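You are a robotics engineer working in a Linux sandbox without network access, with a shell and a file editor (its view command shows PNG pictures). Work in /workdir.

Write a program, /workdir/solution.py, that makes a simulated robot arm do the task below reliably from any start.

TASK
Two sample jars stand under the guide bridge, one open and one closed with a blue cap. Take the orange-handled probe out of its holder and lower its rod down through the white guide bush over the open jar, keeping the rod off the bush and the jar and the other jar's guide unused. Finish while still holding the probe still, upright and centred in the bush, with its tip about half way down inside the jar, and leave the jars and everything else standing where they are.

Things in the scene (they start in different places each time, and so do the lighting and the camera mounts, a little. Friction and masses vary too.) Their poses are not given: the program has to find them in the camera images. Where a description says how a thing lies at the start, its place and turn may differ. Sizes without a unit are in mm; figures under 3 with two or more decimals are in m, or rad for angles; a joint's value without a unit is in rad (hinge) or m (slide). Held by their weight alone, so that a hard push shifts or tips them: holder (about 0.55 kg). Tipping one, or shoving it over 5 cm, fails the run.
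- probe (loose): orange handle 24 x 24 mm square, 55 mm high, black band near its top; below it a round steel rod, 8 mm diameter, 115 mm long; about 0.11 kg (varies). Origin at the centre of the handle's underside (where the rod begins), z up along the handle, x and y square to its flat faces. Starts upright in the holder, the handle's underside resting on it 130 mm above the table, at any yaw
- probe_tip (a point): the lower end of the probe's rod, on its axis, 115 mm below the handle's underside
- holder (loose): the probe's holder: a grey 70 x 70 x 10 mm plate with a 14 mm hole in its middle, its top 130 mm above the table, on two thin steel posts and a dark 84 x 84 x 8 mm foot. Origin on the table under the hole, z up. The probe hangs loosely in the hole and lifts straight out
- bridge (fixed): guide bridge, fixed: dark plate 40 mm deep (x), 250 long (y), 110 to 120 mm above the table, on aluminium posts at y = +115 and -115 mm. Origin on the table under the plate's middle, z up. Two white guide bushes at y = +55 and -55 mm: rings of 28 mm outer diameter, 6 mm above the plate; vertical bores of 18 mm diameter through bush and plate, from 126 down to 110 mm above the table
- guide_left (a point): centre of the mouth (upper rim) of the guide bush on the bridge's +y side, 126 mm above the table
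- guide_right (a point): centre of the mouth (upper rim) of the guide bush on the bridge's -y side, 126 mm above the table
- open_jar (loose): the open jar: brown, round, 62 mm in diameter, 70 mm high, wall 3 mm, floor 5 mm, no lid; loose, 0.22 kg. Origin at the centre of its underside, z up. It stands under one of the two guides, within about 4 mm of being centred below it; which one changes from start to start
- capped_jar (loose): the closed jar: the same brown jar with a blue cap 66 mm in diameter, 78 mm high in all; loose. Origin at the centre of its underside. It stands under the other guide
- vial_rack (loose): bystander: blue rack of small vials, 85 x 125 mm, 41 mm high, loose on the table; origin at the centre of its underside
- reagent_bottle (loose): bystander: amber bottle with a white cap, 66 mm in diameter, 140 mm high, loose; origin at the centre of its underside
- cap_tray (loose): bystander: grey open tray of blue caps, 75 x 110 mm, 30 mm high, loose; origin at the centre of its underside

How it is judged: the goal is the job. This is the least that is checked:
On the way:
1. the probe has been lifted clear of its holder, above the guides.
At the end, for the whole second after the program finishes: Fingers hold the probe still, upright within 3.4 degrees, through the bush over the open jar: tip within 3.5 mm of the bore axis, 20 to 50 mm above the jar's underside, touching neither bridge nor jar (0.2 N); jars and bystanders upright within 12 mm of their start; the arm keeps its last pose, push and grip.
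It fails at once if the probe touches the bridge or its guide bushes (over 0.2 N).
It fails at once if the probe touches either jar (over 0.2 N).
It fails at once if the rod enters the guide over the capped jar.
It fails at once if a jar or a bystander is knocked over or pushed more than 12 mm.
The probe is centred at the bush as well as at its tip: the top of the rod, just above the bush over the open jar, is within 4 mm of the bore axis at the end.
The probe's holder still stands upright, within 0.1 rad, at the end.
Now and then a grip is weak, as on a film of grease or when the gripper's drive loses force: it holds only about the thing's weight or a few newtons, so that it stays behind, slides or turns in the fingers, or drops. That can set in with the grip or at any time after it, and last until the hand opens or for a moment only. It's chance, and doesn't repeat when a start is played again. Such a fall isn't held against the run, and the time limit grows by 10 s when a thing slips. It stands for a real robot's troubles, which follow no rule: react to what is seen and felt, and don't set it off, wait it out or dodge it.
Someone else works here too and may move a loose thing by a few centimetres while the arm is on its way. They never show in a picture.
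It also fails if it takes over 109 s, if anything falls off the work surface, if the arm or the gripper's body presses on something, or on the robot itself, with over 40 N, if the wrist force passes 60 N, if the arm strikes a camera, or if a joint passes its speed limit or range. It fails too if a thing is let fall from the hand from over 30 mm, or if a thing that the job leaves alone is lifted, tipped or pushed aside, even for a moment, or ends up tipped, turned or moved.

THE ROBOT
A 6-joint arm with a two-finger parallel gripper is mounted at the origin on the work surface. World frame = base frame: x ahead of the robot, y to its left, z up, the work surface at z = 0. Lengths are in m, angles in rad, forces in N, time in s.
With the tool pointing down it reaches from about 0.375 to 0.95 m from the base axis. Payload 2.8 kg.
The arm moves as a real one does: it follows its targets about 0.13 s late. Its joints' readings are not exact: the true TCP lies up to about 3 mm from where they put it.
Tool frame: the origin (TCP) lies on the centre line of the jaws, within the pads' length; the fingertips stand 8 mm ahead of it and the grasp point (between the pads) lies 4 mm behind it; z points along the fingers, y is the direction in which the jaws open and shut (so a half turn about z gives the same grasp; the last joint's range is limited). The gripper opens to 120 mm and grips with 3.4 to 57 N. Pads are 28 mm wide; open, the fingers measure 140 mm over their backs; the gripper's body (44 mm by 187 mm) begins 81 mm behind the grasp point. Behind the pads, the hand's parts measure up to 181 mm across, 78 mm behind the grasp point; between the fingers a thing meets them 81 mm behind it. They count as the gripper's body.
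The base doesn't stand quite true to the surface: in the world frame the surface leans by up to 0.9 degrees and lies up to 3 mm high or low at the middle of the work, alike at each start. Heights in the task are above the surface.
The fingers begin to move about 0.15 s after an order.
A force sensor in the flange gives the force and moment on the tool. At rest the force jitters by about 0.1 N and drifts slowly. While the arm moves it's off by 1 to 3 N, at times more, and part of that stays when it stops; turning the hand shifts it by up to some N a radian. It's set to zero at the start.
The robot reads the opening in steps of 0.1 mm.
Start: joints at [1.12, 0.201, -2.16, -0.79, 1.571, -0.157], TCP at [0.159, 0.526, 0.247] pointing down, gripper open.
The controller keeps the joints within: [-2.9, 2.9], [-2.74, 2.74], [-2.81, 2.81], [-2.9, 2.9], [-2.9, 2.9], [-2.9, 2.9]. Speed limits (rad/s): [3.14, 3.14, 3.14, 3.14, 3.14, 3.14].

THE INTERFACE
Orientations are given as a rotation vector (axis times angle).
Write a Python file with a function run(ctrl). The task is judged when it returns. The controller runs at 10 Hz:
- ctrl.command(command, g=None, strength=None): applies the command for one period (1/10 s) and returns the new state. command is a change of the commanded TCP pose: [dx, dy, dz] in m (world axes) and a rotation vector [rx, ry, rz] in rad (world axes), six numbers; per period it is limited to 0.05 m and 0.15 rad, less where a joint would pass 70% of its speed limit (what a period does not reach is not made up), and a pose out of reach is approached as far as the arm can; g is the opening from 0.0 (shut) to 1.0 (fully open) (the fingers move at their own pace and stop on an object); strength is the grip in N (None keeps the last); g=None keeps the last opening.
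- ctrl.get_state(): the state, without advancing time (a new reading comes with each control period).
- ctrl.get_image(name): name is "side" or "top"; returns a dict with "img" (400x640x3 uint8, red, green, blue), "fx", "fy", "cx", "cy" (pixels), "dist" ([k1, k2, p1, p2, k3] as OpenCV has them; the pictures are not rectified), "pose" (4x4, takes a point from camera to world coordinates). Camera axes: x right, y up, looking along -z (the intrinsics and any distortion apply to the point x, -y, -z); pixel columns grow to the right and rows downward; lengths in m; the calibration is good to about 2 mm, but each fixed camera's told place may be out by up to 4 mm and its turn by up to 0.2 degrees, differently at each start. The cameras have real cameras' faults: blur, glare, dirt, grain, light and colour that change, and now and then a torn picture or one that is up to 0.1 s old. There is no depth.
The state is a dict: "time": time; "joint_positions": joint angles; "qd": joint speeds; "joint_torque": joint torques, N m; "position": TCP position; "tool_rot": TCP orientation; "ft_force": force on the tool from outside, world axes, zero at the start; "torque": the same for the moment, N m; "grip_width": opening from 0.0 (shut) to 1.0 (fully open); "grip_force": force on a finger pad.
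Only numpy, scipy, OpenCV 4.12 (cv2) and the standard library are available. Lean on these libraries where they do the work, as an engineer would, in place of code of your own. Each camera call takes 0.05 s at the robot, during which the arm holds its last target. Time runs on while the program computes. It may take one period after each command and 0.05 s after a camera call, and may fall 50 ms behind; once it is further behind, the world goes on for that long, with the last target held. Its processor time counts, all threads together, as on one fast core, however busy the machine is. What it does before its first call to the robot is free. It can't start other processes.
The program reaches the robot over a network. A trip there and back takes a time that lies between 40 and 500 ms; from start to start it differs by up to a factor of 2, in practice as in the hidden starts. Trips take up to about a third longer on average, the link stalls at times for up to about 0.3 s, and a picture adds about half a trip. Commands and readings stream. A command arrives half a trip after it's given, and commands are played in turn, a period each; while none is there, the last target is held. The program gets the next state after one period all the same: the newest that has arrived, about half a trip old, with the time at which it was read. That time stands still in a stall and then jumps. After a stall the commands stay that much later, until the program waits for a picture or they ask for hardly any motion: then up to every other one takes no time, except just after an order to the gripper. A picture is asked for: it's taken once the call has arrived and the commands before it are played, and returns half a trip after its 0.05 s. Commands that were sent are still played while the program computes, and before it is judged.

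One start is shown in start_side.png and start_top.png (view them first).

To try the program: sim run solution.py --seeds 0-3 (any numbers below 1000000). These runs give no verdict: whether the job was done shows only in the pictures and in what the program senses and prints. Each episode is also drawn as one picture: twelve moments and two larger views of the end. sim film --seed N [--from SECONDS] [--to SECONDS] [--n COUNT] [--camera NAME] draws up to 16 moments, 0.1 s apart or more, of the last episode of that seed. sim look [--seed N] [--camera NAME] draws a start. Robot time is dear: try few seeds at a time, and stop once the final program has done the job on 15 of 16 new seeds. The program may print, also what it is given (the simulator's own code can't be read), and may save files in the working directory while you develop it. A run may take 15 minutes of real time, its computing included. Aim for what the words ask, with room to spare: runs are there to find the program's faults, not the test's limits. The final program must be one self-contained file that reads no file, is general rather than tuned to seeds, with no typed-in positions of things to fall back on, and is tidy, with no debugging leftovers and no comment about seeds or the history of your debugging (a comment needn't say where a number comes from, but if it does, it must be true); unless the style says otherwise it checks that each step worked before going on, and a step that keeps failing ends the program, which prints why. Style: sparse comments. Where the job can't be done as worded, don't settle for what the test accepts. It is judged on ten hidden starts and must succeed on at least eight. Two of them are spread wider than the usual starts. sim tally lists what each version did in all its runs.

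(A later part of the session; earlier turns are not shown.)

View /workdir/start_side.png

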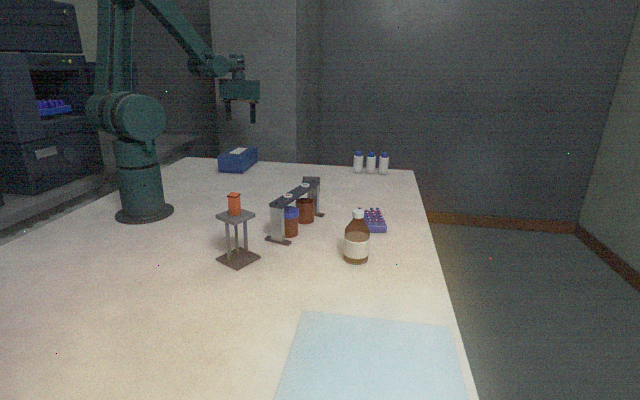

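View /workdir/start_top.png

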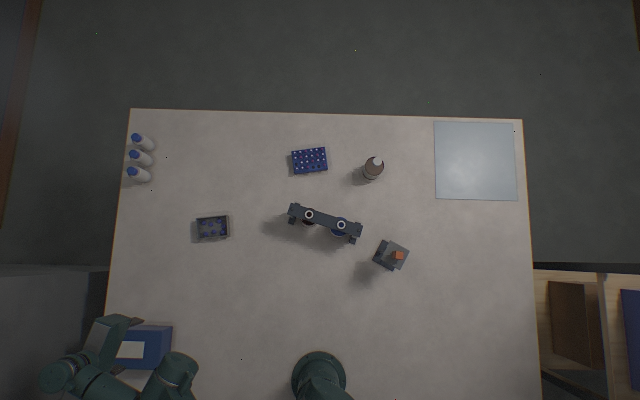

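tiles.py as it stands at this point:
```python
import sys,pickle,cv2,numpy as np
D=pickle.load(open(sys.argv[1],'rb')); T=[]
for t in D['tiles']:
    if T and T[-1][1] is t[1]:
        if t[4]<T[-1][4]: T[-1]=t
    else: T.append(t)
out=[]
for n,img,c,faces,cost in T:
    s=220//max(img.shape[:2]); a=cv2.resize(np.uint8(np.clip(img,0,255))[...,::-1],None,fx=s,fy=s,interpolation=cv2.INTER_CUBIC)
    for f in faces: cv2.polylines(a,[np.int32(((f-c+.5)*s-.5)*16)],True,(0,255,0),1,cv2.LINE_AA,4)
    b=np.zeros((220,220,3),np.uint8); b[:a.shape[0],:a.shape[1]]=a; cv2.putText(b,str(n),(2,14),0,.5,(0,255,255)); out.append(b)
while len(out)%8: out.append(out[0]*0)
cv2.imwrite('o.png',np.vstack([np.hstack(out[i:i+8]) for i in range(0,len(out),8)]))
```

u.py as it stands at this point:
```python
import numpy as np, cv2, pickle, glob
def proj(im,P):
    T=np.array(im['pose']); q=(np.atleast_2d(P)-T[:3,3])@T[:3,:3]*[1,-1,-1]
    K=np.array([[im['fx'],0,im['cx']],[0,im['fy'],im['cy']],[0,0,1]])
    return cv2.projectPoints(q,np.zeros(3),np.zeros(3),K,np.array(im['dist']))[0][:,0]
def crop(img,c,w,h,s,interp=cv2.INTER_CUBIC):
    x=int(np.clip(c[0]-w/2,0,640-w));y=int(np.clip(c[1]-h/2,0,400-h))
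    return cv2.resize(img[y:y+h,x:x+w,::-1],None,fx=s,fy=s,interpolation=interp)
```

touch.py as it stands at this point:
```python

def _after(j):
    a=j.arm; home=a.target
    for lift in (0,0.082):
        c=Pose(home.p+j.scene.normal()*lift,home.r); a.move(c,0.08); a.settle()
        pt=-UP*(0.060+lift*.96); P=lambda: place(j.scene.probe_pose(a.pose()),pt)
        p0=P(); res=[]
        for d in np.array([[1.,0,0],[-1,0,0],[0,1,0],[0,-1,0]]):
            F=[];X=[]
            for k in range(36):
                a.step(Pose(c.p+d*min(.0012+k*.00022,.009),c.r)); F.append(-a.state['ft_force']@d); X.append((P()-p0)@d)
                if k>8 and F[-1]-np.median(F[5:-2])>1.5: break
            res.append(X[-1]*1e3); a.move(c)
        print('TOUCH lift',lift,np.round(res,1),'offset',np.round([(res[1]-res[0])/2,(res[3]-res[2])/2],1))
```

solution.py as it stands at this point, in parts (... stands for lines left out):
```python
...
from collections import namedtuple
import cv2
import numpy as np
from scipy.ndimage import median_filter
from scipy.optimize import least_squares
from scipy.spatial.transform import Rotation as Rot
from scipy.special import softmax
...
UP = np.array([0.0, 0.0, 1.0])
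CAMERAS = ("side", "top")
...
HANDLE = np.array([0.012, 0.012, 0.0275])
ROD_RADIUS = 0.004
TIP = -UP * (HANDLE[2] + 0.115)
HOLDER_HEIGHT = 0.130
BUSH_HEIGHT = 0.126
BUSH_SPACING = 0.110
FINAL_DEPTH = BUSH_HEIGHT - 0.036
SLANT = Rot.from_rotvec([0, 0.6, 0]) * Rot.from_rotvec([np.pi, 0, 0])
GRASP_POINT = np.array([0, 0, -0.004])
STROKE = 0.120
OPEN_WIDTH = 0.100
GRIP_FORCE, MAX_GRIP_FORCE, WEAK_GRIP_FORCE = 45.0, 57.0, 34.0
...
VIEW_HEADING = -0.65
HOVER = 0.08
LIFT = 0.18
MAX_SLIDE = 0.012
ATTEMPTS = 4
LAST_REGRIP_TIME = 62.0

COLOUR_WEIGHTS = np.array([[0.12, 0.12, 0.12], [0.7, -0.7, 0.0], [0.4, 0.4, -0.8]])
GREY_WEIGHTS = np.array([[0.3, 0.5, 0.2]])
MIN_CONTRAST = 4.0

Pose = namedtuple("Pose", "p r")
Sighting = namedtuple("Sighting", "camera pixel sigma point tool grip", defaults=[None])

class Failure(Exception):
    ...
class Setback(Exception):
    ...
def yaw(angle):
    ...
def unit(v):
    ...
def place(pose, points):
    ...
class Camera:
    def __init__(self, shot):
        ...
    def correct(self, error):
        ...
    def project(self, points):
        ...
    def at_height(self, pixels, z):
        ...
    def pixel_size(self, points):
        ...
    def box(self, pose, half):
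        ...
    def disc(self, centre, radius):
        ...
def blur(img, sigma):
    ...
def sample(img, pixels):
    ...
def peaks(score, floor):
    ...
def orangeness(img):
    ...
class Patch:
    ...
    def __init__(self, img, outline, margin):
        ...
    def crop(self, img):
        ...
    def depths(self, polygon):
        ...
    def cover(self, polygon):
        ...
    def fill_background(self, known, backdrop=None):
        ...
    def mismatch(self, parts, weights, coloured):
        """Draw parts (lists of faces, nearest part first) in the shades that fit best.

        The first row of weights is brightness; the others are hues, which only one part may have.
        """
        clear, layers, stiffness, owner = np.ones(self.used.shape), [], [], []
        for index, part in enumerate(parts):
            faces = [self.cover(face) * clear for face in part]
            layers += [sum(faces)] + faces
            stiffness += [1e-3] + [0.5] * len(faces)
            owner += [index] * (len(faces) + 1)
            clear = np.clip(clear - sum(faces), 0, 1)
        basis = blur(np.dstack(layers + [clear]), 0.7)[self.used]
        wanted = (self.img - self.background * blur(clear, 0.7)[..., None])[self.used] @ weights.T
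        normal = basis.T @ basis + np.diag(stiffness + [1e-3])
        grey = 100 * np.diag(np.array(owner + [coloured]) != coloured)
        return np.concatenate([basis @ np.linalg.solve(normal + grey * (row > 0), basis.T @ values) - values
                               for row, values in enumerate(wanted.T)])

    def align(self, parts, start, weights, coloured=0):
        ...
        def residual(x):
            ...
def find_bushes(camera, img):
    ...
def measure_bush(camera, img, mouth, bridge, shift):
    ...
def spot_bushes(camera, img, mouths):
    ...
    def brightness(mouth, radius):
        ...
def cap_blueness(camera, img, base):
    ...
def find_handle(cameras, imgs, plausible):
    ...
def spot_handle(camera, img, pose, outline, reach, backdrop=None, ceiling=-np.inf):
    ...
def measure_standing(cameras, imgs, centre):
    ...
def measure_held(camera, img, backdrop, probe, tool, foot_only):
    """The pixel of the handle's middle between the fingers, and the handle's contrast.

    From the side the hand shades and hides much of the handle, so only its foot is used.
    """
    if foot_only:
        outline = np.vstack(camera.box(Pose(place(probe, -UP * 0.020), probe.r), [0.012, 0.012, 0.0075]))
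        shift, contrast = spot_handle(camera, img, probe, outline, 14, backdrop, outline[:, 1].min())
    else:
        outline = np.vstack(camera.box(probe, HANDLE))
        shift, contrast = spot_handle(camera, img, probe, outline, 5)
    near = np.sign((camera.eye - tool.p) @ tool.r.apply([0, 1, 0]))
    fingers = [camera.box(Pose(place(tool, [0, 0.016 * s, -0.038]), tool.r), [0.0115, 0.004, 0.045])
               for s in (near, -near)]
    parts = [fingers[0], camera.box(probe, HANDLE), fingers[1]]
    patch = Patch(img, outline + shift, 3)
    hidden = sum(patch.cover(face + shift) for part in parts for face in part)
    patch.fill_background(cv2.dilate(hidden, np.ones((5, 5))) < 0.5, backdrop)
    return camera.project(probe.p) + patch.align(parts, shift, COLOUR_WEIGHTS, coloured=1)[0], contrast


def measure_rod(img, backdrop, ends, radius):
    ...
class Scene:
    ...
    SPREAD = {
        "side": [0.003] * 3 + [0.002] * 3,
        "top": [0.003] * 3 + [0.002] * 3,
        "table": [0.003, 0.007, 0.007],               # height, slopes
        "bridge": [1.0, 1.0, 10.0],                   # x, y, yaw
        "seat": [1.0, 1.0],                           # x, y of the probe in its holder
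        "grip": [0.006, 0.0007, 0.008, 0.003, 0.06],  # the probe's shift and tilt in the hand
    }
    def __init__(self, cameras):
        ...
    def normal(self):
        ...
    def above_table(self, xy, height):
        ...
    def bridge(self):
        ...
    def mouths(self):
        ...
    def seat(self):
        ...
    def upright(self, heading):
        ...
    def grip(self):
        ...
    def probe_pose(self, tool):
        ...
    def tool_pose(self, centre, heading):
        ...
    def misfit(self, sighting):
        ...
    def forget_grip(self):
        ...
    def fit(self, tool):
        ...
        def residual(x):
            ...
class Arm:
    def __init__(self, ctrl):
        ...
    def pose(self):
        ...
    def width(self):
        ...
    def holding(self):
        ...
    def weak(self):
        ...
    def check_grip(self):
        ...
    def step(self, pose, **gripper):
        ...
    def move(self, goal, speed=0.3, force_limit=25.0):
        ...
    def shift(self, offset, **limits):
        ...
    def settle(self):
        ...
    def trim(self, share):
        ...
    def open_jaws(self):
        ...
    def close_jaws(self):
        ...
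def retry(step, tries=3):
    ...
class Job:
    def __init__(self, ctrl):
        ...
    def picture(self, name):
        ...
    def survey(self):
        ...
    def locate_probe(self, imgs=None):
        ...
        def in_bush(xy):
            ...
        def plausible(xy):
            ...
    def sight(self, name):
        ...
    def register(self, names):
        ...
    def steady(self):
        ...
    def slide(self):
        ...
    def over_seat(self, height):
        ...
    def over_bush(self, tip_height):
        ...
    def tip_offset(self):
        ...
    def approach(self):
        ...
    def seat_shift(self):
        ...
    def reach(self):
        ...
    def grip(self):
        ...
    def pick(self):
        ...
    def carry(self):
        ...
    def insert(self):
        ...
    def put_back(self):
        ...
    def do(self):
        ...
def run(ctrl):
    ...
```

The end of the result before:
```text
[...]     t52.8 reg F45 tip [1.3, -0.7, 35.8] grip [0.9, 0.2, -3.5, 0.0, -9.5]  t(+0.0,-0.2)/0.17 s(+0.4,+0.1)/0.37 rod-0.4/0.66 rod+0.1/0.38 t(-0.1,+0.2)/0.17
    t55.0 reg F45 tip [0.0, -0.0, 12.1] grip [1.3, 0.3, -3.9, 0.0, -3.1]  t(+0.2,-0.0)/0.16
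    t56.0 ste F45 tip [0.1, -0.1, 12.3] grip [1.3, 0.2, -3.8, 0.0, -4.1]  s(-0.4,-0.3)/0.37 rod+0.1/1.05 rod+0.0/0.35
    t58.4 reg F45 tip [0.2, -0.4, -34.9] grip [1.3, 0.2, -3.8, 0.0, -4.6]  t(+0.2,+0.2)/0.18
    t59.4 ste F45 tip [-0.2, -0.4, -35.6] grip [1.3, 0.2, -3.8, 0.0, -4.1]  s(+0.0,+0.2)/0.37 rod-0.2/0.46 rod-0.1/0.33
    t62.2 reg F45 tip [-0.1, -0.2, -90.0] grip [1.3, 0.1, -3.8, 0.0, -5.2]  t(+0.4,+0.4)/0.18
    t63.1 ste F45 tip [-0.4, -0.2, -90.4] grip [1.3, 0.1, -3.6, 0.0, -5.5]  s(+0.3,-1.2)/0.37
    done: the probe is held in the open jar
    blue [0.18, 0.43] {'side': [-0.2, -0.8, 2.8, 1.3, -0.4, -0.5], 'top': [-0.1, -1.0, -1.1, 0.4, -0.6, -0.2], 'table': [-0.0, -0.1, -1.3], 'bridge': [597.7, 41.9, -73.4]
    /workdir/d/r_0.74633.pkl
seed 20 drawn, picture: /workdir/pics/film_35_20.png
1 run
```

```bash
cd /workdir; sed -i 's/if k>8 and F\[-1\]-np.median(F\[5:-2\])>1.5/if k>8 and X[-1]>.0018 and F[-1]-np.median(F[-6:-2])>1.5/' touch.py; cat solution.py hook.py touch.py > devtouch.py; sim run devtouch.py --seeds 14,18,21,22 > log2; grep -E "^seed.*ran|TOUCH| ste |shifted|over:|weak|giving|blue" log2 | cut -c1-200; python3 tiles.py d/r_0.74710.pkl
```

View /workdir/o.png

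```text
seed 14: ran (68.38 s, 0.92 s of it while the program computed)
    t30.3 ste F45 tip [0.5, -0.8, 12.3] grip [-2.1, 0.4, -3.3, 0.0, -7.5]  s(-1.0,-0.0)/0.34 rod+0.0/0.26
    t34.1 ste F45 tip [-0.5, -0.2, -36.0] grip [-2.4, 0.4, -3.3, 0.0, -9.8]  s(-0.6,+0.3)/0.35 rod-0.6/1.13 rod-0.0/0.25
    t38.0 ste F45 tip [-1.1, -1.3, -90.6] grip [-2.6, 0.4, -3.2, 0.0, -12.2]  s(-0.7,-0.4)/0.36
    TOUCH lift 0 [4.8 4.1 7.6 2.4] offset [-0.4 -2.6]
    TOUCH lift 0.082 [5.7 5.3 7.3 3.7] offset [-0.2 -1.8]
    blue [0.09, 0.25] {'side': [0.1, 1.2, 1.5, 1.6, 0.1, 0.7], 'top': [-1.0, -3.2, -1.5, -1.4, -0.8, -1.1], 'table': [-0.5, -9.9, -7.3], 'bridge': [667.5, 149.5, 68.0]}
seed 18: ran (79.6 s, 0.77 s of it while the program computed)
    t36.2 ste F45 tip [-0.4, 0.6, 12.1] grip [1.5, 0.2, -1.5, -0.0, 12.8]  s(-0.1,-0.0)/0.36 rod+0.2/0.35 rod-0.3/0.26
    t40.8 ste F45 tip [-0.1, -0.6, -35.9] grip [1.3, 0.1, -1.6, -0.0, 10.9]  s(-0.3,+0.4)/0.39 rod+0.1/0.49 rod-0.1/0.17
    t45.4 ste F45 tip [-0.7, -0.9, -90.4] grip [1.1, 0.1, -1.4, -0.0, 7.5]  s(+0.1,-1.1)/0.37
    TOUCH lift 0 [4.8 5.7 6.5 3.8] offset [ 0.4 -1.3]
    TOUCH lift 0.082 [6.  5.7 6.8 4.9] offset [-0.2 -0.9]
    blue [0.1, 0.38] {'side': [-1.7, -0.6, -1.4, -0.4, -0.4, 0.3], 'top': [-1.8, -1.0, 0.0, -0.5, 0.1, 0.4], 'table': [1.3, 2.1, -2.3], 'bridge': [470.2, 185.8, -457.1]}
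seed 21: ran (74.94 s, 0.93 s of it while the program computed)
    t32.7 ste F45 tip [-0.7, 0.7, 10.6] grip [1.2, 0.4, 0.5, 0.0, 7.6]  s(-0.7,+0.8)/0.37 rod-0.4/0.51 rod-0.3/0.16
    t38.0 ste F45 tip [-0.5, 0.4, -35.3] grip [1.0, 0.4, 0.5, 0.1, 7.1]  s(-0.5,+0.7)/0.40 rod-0.1/0.17 rod-0.4/0.15
    t43.1 ste F45 tip [-0.7, -0.2, -90.6] grip [0.9, 0.4, 0.3, 0.1, 5.5]  s(-0.3,+0.0)/0.39
    TOUCH lift 0 [4.4 5.7 6.3 4. ] offset [ 0.6 -1.2]
    TOUCH lift 0.082 [4.  6.5 7.4 3.2] offset [ 1.3 -2.1]
    blue [0.05, 0.24] {'side': [-0.7, -0.1, 2.4, 0.9, -0.2, -0.1], 'top': [-3.5, -4.1, -2.9, -1.8, 0.4, -0.8], 'table': [0.1, -3.7, -2.4], 'bridge': [621.7, 65.6, -777.0]}
seed 22: ran (78.47 s, 0.8 s of it while the program computed)
    t34.6 ste F45 tip [-1.2, 1.0, 12.0] grip [-0.2, 0.2, 1.2, -0.0, 6.3]  s(-0.2,+0.0)/0.37 rod+2.2/0.46 rod-0.4/0.18
    t38.6 ste F45 tip [-0.6, 0.2, 11.6] grip [-0.3, 0.2, 1.2, -0.0, 6.9]  s(-0.1,+0.1)/0.36 rod+1.6/0.52 rod-0.1/0.17
    t42.9 ste F45 tip [0.0, 0.1, -35.2] grip [-0.4, 0.2, 1.2, -0.0, 6.7]  s(-0.1,-0.0)/0.36 rod+0.6/0.84 rod-0.5/0.18
    t47.6 ste F45 tip [-0.1, -0.2, -90.3] grip [-0.5, 0.2, 1.2, 0.0, 5.2]  s(-0.3,-0.3)/0.36
    TOUCH lift 0 [4.7 5.1 7.  3.2] offset [ 0.2 -1.9]
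    TOUCH lift 0.082 [5.  5.9 7.2 3.2] offset [ 0.4 -2. ]
    blue [0.0, 0.05] {'side': [-1.2, -1.2, -0.2, -0.5, -0.9, -1.0], 'top': [-0.2, -0.4, -1.4, -0.5, 0.3, 2.1], 'table': [1.3, -0.8, -1.1], 'bridge': [470.6, 90.6, 280.4]}
```

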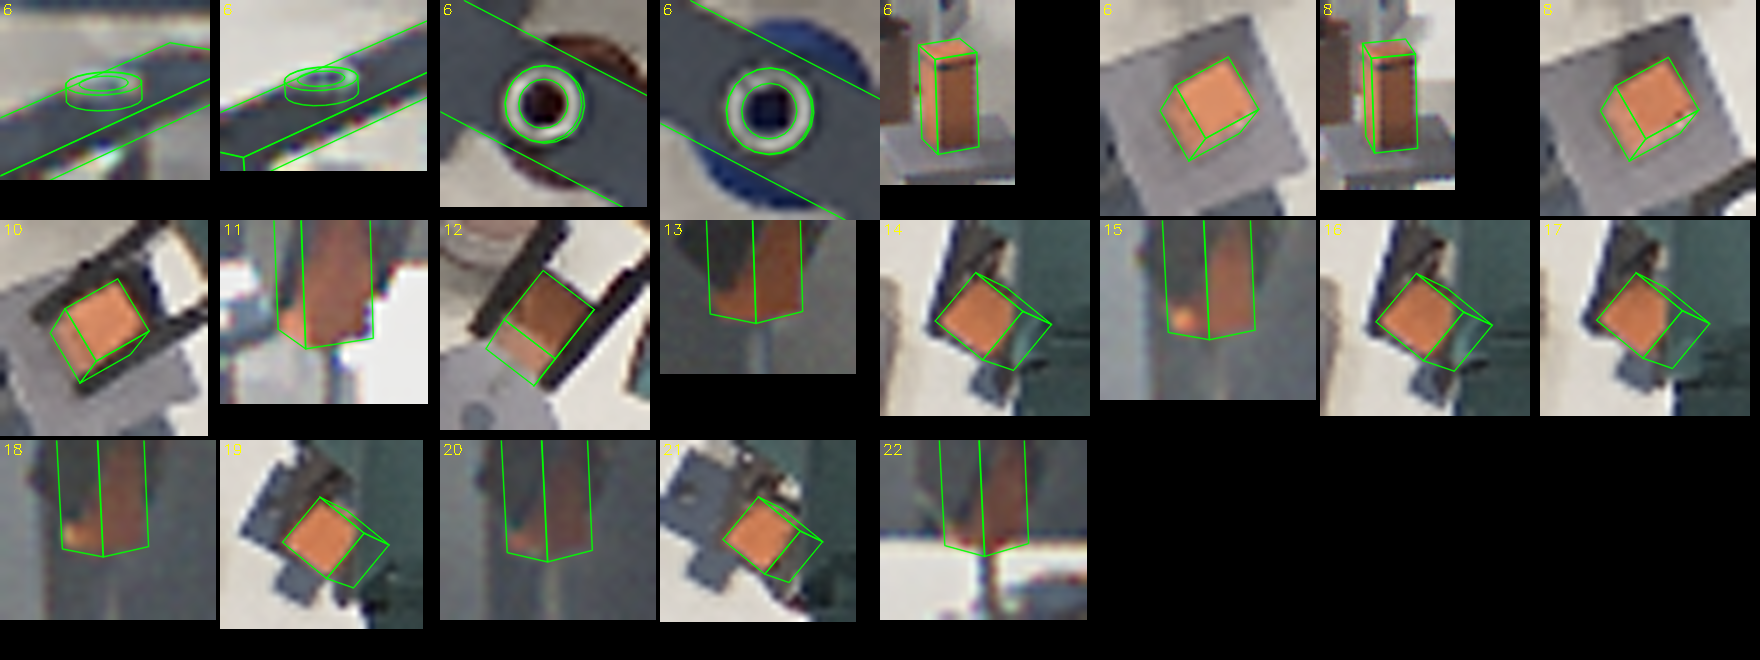

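```bash
cd /workdir; grep r_0 log2; cat > t3.py <<'E'
from u import *
import re
for f in sorted(glob.glob('d/r_*'))[:14]:
    D=pickle.load(open(f,'rb')); out=''
    for name in ('top','side'):
      I=np.mean([np.float32(r['img']) for n,r,s in D['imgs'][:6] if n==name],0)
      Y=cv2.GaussianBlur(I@np.float32([.299,.587,.114]),(0,0),1.5); C=cv2.GaussianBlur(I[...,2]-I[...,0],(0,0),1.5)
      m=np.uint8(C-np.median(C)>22); m[:100]=0; m[:,:200]=0; m[:,400:]=0; m[(200 if name=='top' else 185):]=0
      n,l,st,_=cv2.connectedComponentsWithStats(m)
      if n<2: continue
      k=1+st[1:,4].argmax(); m=cv2.morphologyEx(np.uint8(l==k),cv2.MORPH_CLOSE,np.ones((7,7)))
      e=(cv2.dilate(m,np.ones((7,7)))-cv2.erode(m,np.ones((5,5))))>0
      gy,gx=np.gradient(Y); y,x=np.mgrid[:400,:640]
      c=np.linalg.lstsq(np.c_[Y[e],gx[e],gy[e],x[e],y[e],np.ones(e.sum())],C[e],rcond=None)[0]
      out+=' %s chroma shift %+.2f %+.2f'%(name,-c[1]/c[0],-c[2]/c[0])
    print(f,out)
f=re.findall(r'/workdir/d/r_\S+',open('log2').read())[-1]; D=pickle.load(open(f,'rb'))
P=np.r_[D['value']['bridge'][:2],.08]
cv2.imwrite('side.png',np.hstack([crop(D['imgs'][i][1]['img'],proj(D['imgs'][i][1],P)[0],120,100,5) for i in (0,3,-1)])); print(f)
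import os; os.system('python3 tiles.py '+f)
E
python3 t3.py
```

View /workdir/side.png

View /workdir/o.png

```text
    /workdir/d/r_0.74943.pkl
    /workdir/d/r_0.74710.pkl
    /workdir/d/r_0.75120.pkl
    /workdir/d/r_0.75520.pkl
d/r_0.73999.pkl  top chroma shift -0.48 -1.16 side chroma shift +1.74 -2.33
d/r_0.74171.pkl  top chroma shift +0.85 -0.42 side chroma shift +0.09 -1.80
d/r_0.74453.pkl  top chroma shift -1.22 -0.35 side chroma shift -0.92 -2.92
d/r_0.74633.pkl  top chroma shift +2.46 +2.07 side chroma shift +1.19 -1.90
d/r_0.74710.pkl  top chroma shift +0.09 -0.09 side chroma shift -0.43 +0.66
d/r_0.74943.pkl  top chroma shift +0.84 -1.87 side chroma shift -0.17 -0.92
d/r_0.75120.pkl  top chroma shift -1.15 -2.10 side chroma shift +1.59 -0.24
d/r_0.75293.pkl  top chroma shift +0.89 -1.00 side chroma shift -0.37 +0.21
d/r_0.75327.pkl  top chroma shift -1.52 -0.82 side chroma shift +0.35 -2.90
d/r_0.75432.pkl  top chroma shift -1.63 +0.02 side chroma shift -0.84 -2.76
d/r_0.75520.pkl  top chroma shift -1.47 -1.60 side chroma shift +0.88 -0.31
d/r_0.75525.pkl  top chroma shift +0.71 -0.51 side chroma shift -0.09 -1.00
d/r_0.75781.pkl  top chroma shift -1.43 +0.06 side chroma shift +0.10 -2.95
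d/r_0.75886.pkl  top chroma shift -0.25 +0.70 side chroma shift +0.53 -2.02
/workdir/d/r_0.75520.pkl
```

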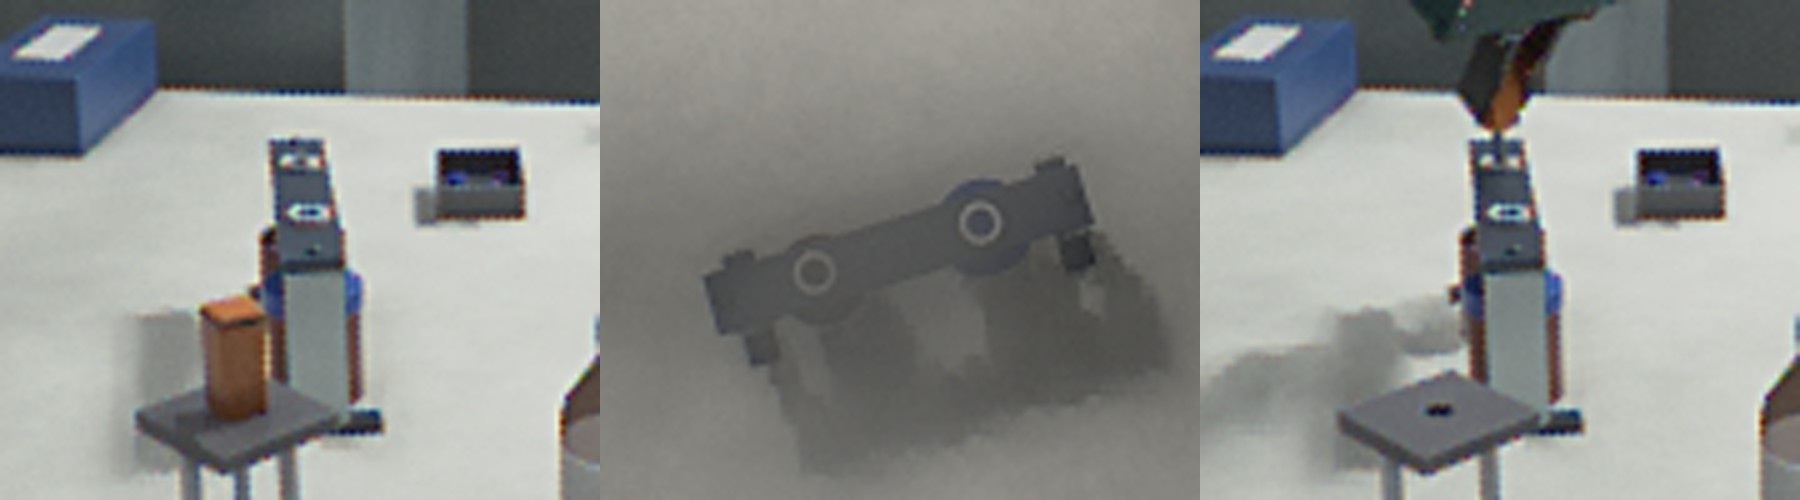

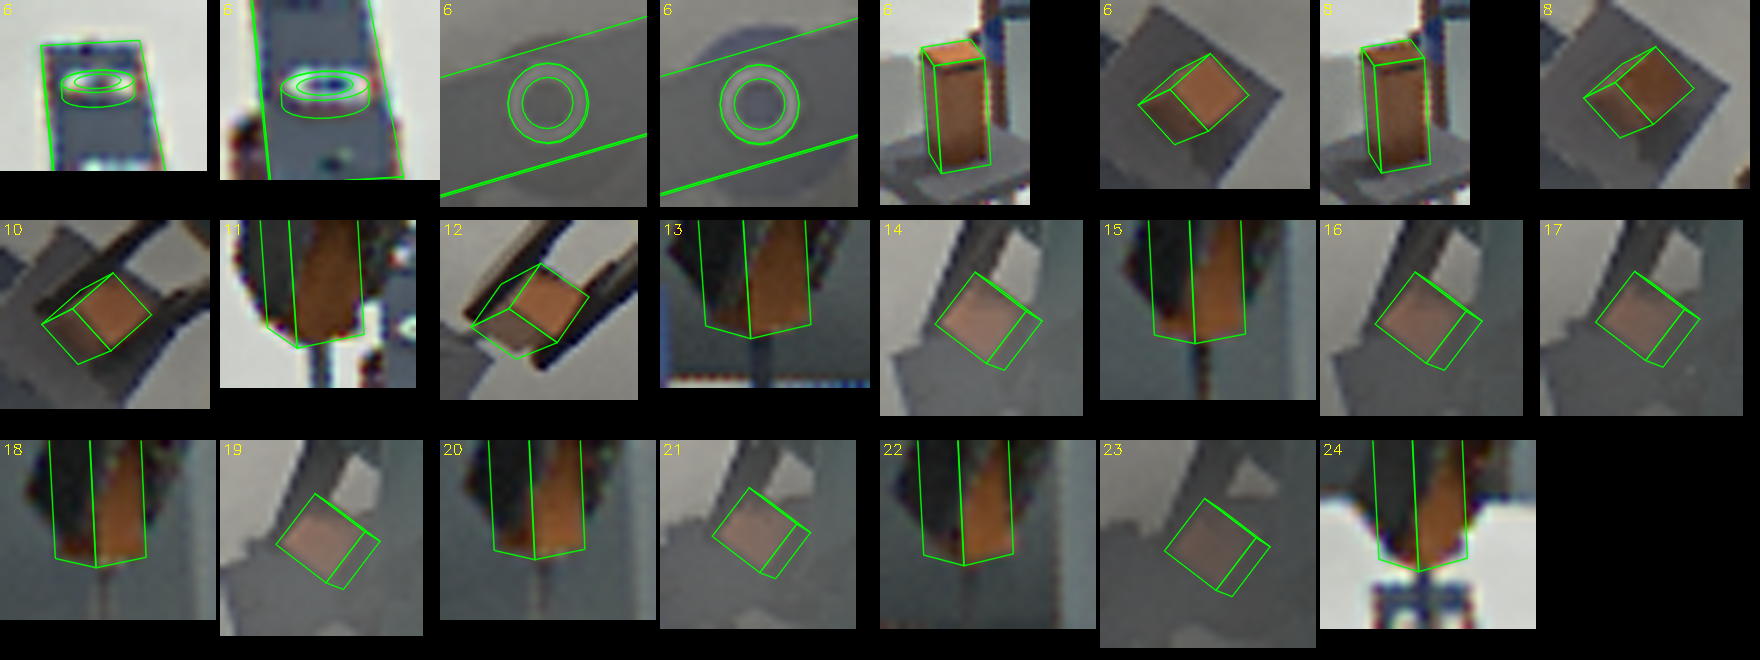

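```bash
cd /workdir; cat > off3.py <<'E'
import sys,glob,pickle,numpy as np
np.set_printoptions(precision=1,suppress=True,linewidth=200)
truth={'0.74943':(-.4,-2.6,-.2,-1.8),'0.74710':(.4,-1.3,-.2,-.9),'0.75120':(.6,-1.2,1.3,-2.1),'0.75520':(.2,-1.9,.4,-2),'0.75781':(-1.2,-.2,-.9,0),'0.75886':(-1.5,-.6,-1.3,1),'0.74453':(-.6,-1.2,-1.5,-1.1)}
Ds={k:pickle.load(open('d/t/r_%s.pkl'%k,'rb')) for k in truth}
def test(label,*reps):
    s=open('solution.py').read()
    for a,b in reps: assert a in s,a; s=s.replace(a,b)
    M={}; exec(s,M); E=[]
    for k,D in Ds.items():
        class C:
            i=0
            def get_image(s,n): s.i+=1; return D['imgs'][s.i-1][1]
            def get_state(s): return D['imgs'][max(s.i-1,0)][2]
        c=C(); j=M['Job'](c); j.survey(); sc=j.scene
        first=[i for i,x in enumerate(D['imgs']) if x[2]['position'][2]>.32][0]
        for i in range(first,len(D['imgs'])):
            c.i=i; sc.sightings+=j.sight(D['imgs'][i][0]); sc.fit(j.arm.pose())
        p=sc.probe_pose(j.arm.pose()); e=[]
        for d in (.06,.14):
            o=M['place'](p,[0,0,-d])-sc.mouths()[j.open_side]; e+=list((o-sc.normal()*(o@sc.normal()))[:2]*1e3)
        E.append(np.array(truth[k])-e)
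    E=np.array(E); print(label,'mean',E.mean(0),'sd',E.std(0),'y',E[:,1],E[:,3])
grad=lambda k:('''            layers += [sum(faces)] + faces
            stiffness += [1e-3] + [0.5] * len(faces)
''','''            whole = sum(faces)
            if len(parts) == 3 and index == coloured:
                ramp = (self.pixels - np.vstack(part).mean(0)) * %f
                faces += [whole * ramp[..., 0], whole * ramp[..., 1]]
            layers += [whole] + faces
            stiffness += [1e-3] + [0.5] * len(faces)
'''%k)
g2=('clear - sum(faces)','clear - whole')
lum=lambda k:('[0.12, 0.12, 0.12], [0.7','[%f]*3, [0.7'%k)
if __name__=='__main__':
  test('base'); test('grad',grad(.3),g2); test('lum0',lum(.02)); test('lum.3',lum(.3)); test('grad lum0',grad(.3),g2,lum(.02))
  test('grad fing',grad(.3),g2,('[0.0115, 0.004, 0.045]','[0.013, 0.004, 0.045]'))
E
mkdir -p d/t; cp d/r_0.{74943,74710,75120,75520,75781,75886,74453}.pkl d/t; python3 off3.py
cat > t4.py <<'E'
import glob,pickle
from solution import *
def bl(camera,img,base):
    colours = sample(img, [camera.disc(base + UP * 0.069, r) for r in (0.020, 0.023, 0.026, 0.029)])
    return np.percentile((colours[:, 2] - colours[:, :2].mean(1)) / (colours.mean(1) + 30), 85)
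for f in sorted(glob.glob('d/r_*')+glob.glob('d/old/r_*')):
    D=pickle.load(open(f,'rb'))
    class C:
        i=0
        def get_image(s,n): s.i+=1; return D['imgs'][s.i-1][1]
        def get_state(s): return D['imgs'][0][2]
    j=Job(C()); j.survey(); sc=j.scene; m=sc.mouths()[[j.open_side,1-j.open_side]]
    print(f,np.round([[bl(sc.cameras[n],j.backdrop[n],q-UP*.126) for q in m] for n in CAMERAS],2).ravel())
E
python3 t4.py
```

```text
base mean [-0.  -1.1 -0.  -0.8] sd [0.8 0.6 1.  1.2] y [-2.1 -0.8 -1.2 -1.9 -0.4 -0.3 -1.2] [-1.  -0.2 -2.2 -2.  -0.3  1.4 -1.2]
grad mean [-0.1 -1.1 -0.  -0.8] sd [0.8 0.7 1.  1. ] y [-2.5 -0.8 -1.  -1.6 -0.2 -0.5 -1.3] [-1.2 -0.3 -1.9 -2.1 -0.   1.  -1.2]
lum0 mean [-0.1 -0.8 -0.1 -0.5] sd [0.8 0.5 1.1 1.3] y [-0.6 -0.8 -1.5 -1.5 -0.5  0.1 -0.8] [ 0.3 -0.1 -2.7 -1.5 -0.6  1.8 -0.8]
lum.3 mean [ 0.  -1.3  0.  -0.9] sd [0.8 0.8 1.  1.1] y [-2.7 -0.9 -1.  -2.  -0.3 -0.6 -1.6] [-1.3 -0.2 -2.  -2.2 -0.2  1.  -1.5]
grad lum0 mean [-0.2 -0.5 -0.2 -0.2] sd [0.8 0.3 1.  1.1] y [-0.3 -0.8 -1.1 -0.7 -0.2 -0.  -0.5] [ 0.6 -0.3 -2.1 -0.9 -0.2  1.6 -0.4]
grad fing mean [-0.1 -0.8 -0.2 -0.4] sd [0.8 0.6 1.  1. ] y [-2.  -0.3 -0.8 -1.2 -0.1 -0.3 -0.8] [-0.6  0.3 -1.6 -1.5  0.1  1.3 -0.6]
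d/old/r_0.73740.pkl [0.06 0.22 0.04 0.31]
d/old/r_0.74157.pkl [0.16 0.34 0.14 0.45]
d/old/r_0.75327.pkl [0.08 0.34 0.09 0.37]
d/old/r_0.75742.pkl [0.15 0.48 0.11 0.53]
d/old/r_0.75781.pkl [0.04 0.5  0.03 0.21]
d/old/r_0.75886.pkl [0.04 0.33 0.1  0.39]
d/old/r_0.77323.pkl [-0.14  0.35  0.03  0.4 ]
d/r_0.73999.pkl [0.1  0.41 0.06 0.33]
d/r_0.74171.pkl [-0.01  0.55  0.11  0.4 ]
d/r_0.74453.pkl [0.05 0.25 0.08 0.32]
d/r_0.74633.pkl [0.13 0.5  0.18 0.52]
d/r_0.74710.pkl [0.03 0.55 0.1  0.43]
d/r_0.74943.pkl [0.13 0.47 0.1  0.27]
d/r_0.75120.pkl [0.16 0.49 0.05 0.26]
d/r_0.75293.pkl [0.11 0.33 0.09 0.33]
d/r_0.75327.pkl [0.08 0.34 0.09 0.37]
d/r_0.75432.pkl [-0.01  0.2   0.11  0.48]
d/r_0.75520.pkl [0.16 0.47 0.   0.05]
d/r_0.75525.pkl [0.1  0.58 0.08 0.25]
d/r_0.75781.pkl [0.04 0.5  0.03 0.21]
d/r_0.75886.pkl [0.04 0.33 0.1  0.39]
d/r_0.76411.pkl [-0.13  0.47  0.07  0.42]
d/r_0.77145.pkl [0.02 0.25 0.11 0.38]
d/r_0.77320.pkl [-0.    0.54  0.06  0.34]
d/r_0.77520.pkl [-0.19  0.58  0.09  0.44]
d/r_0.77528.pkl [0.03 0.23 0.13 0.51]
```

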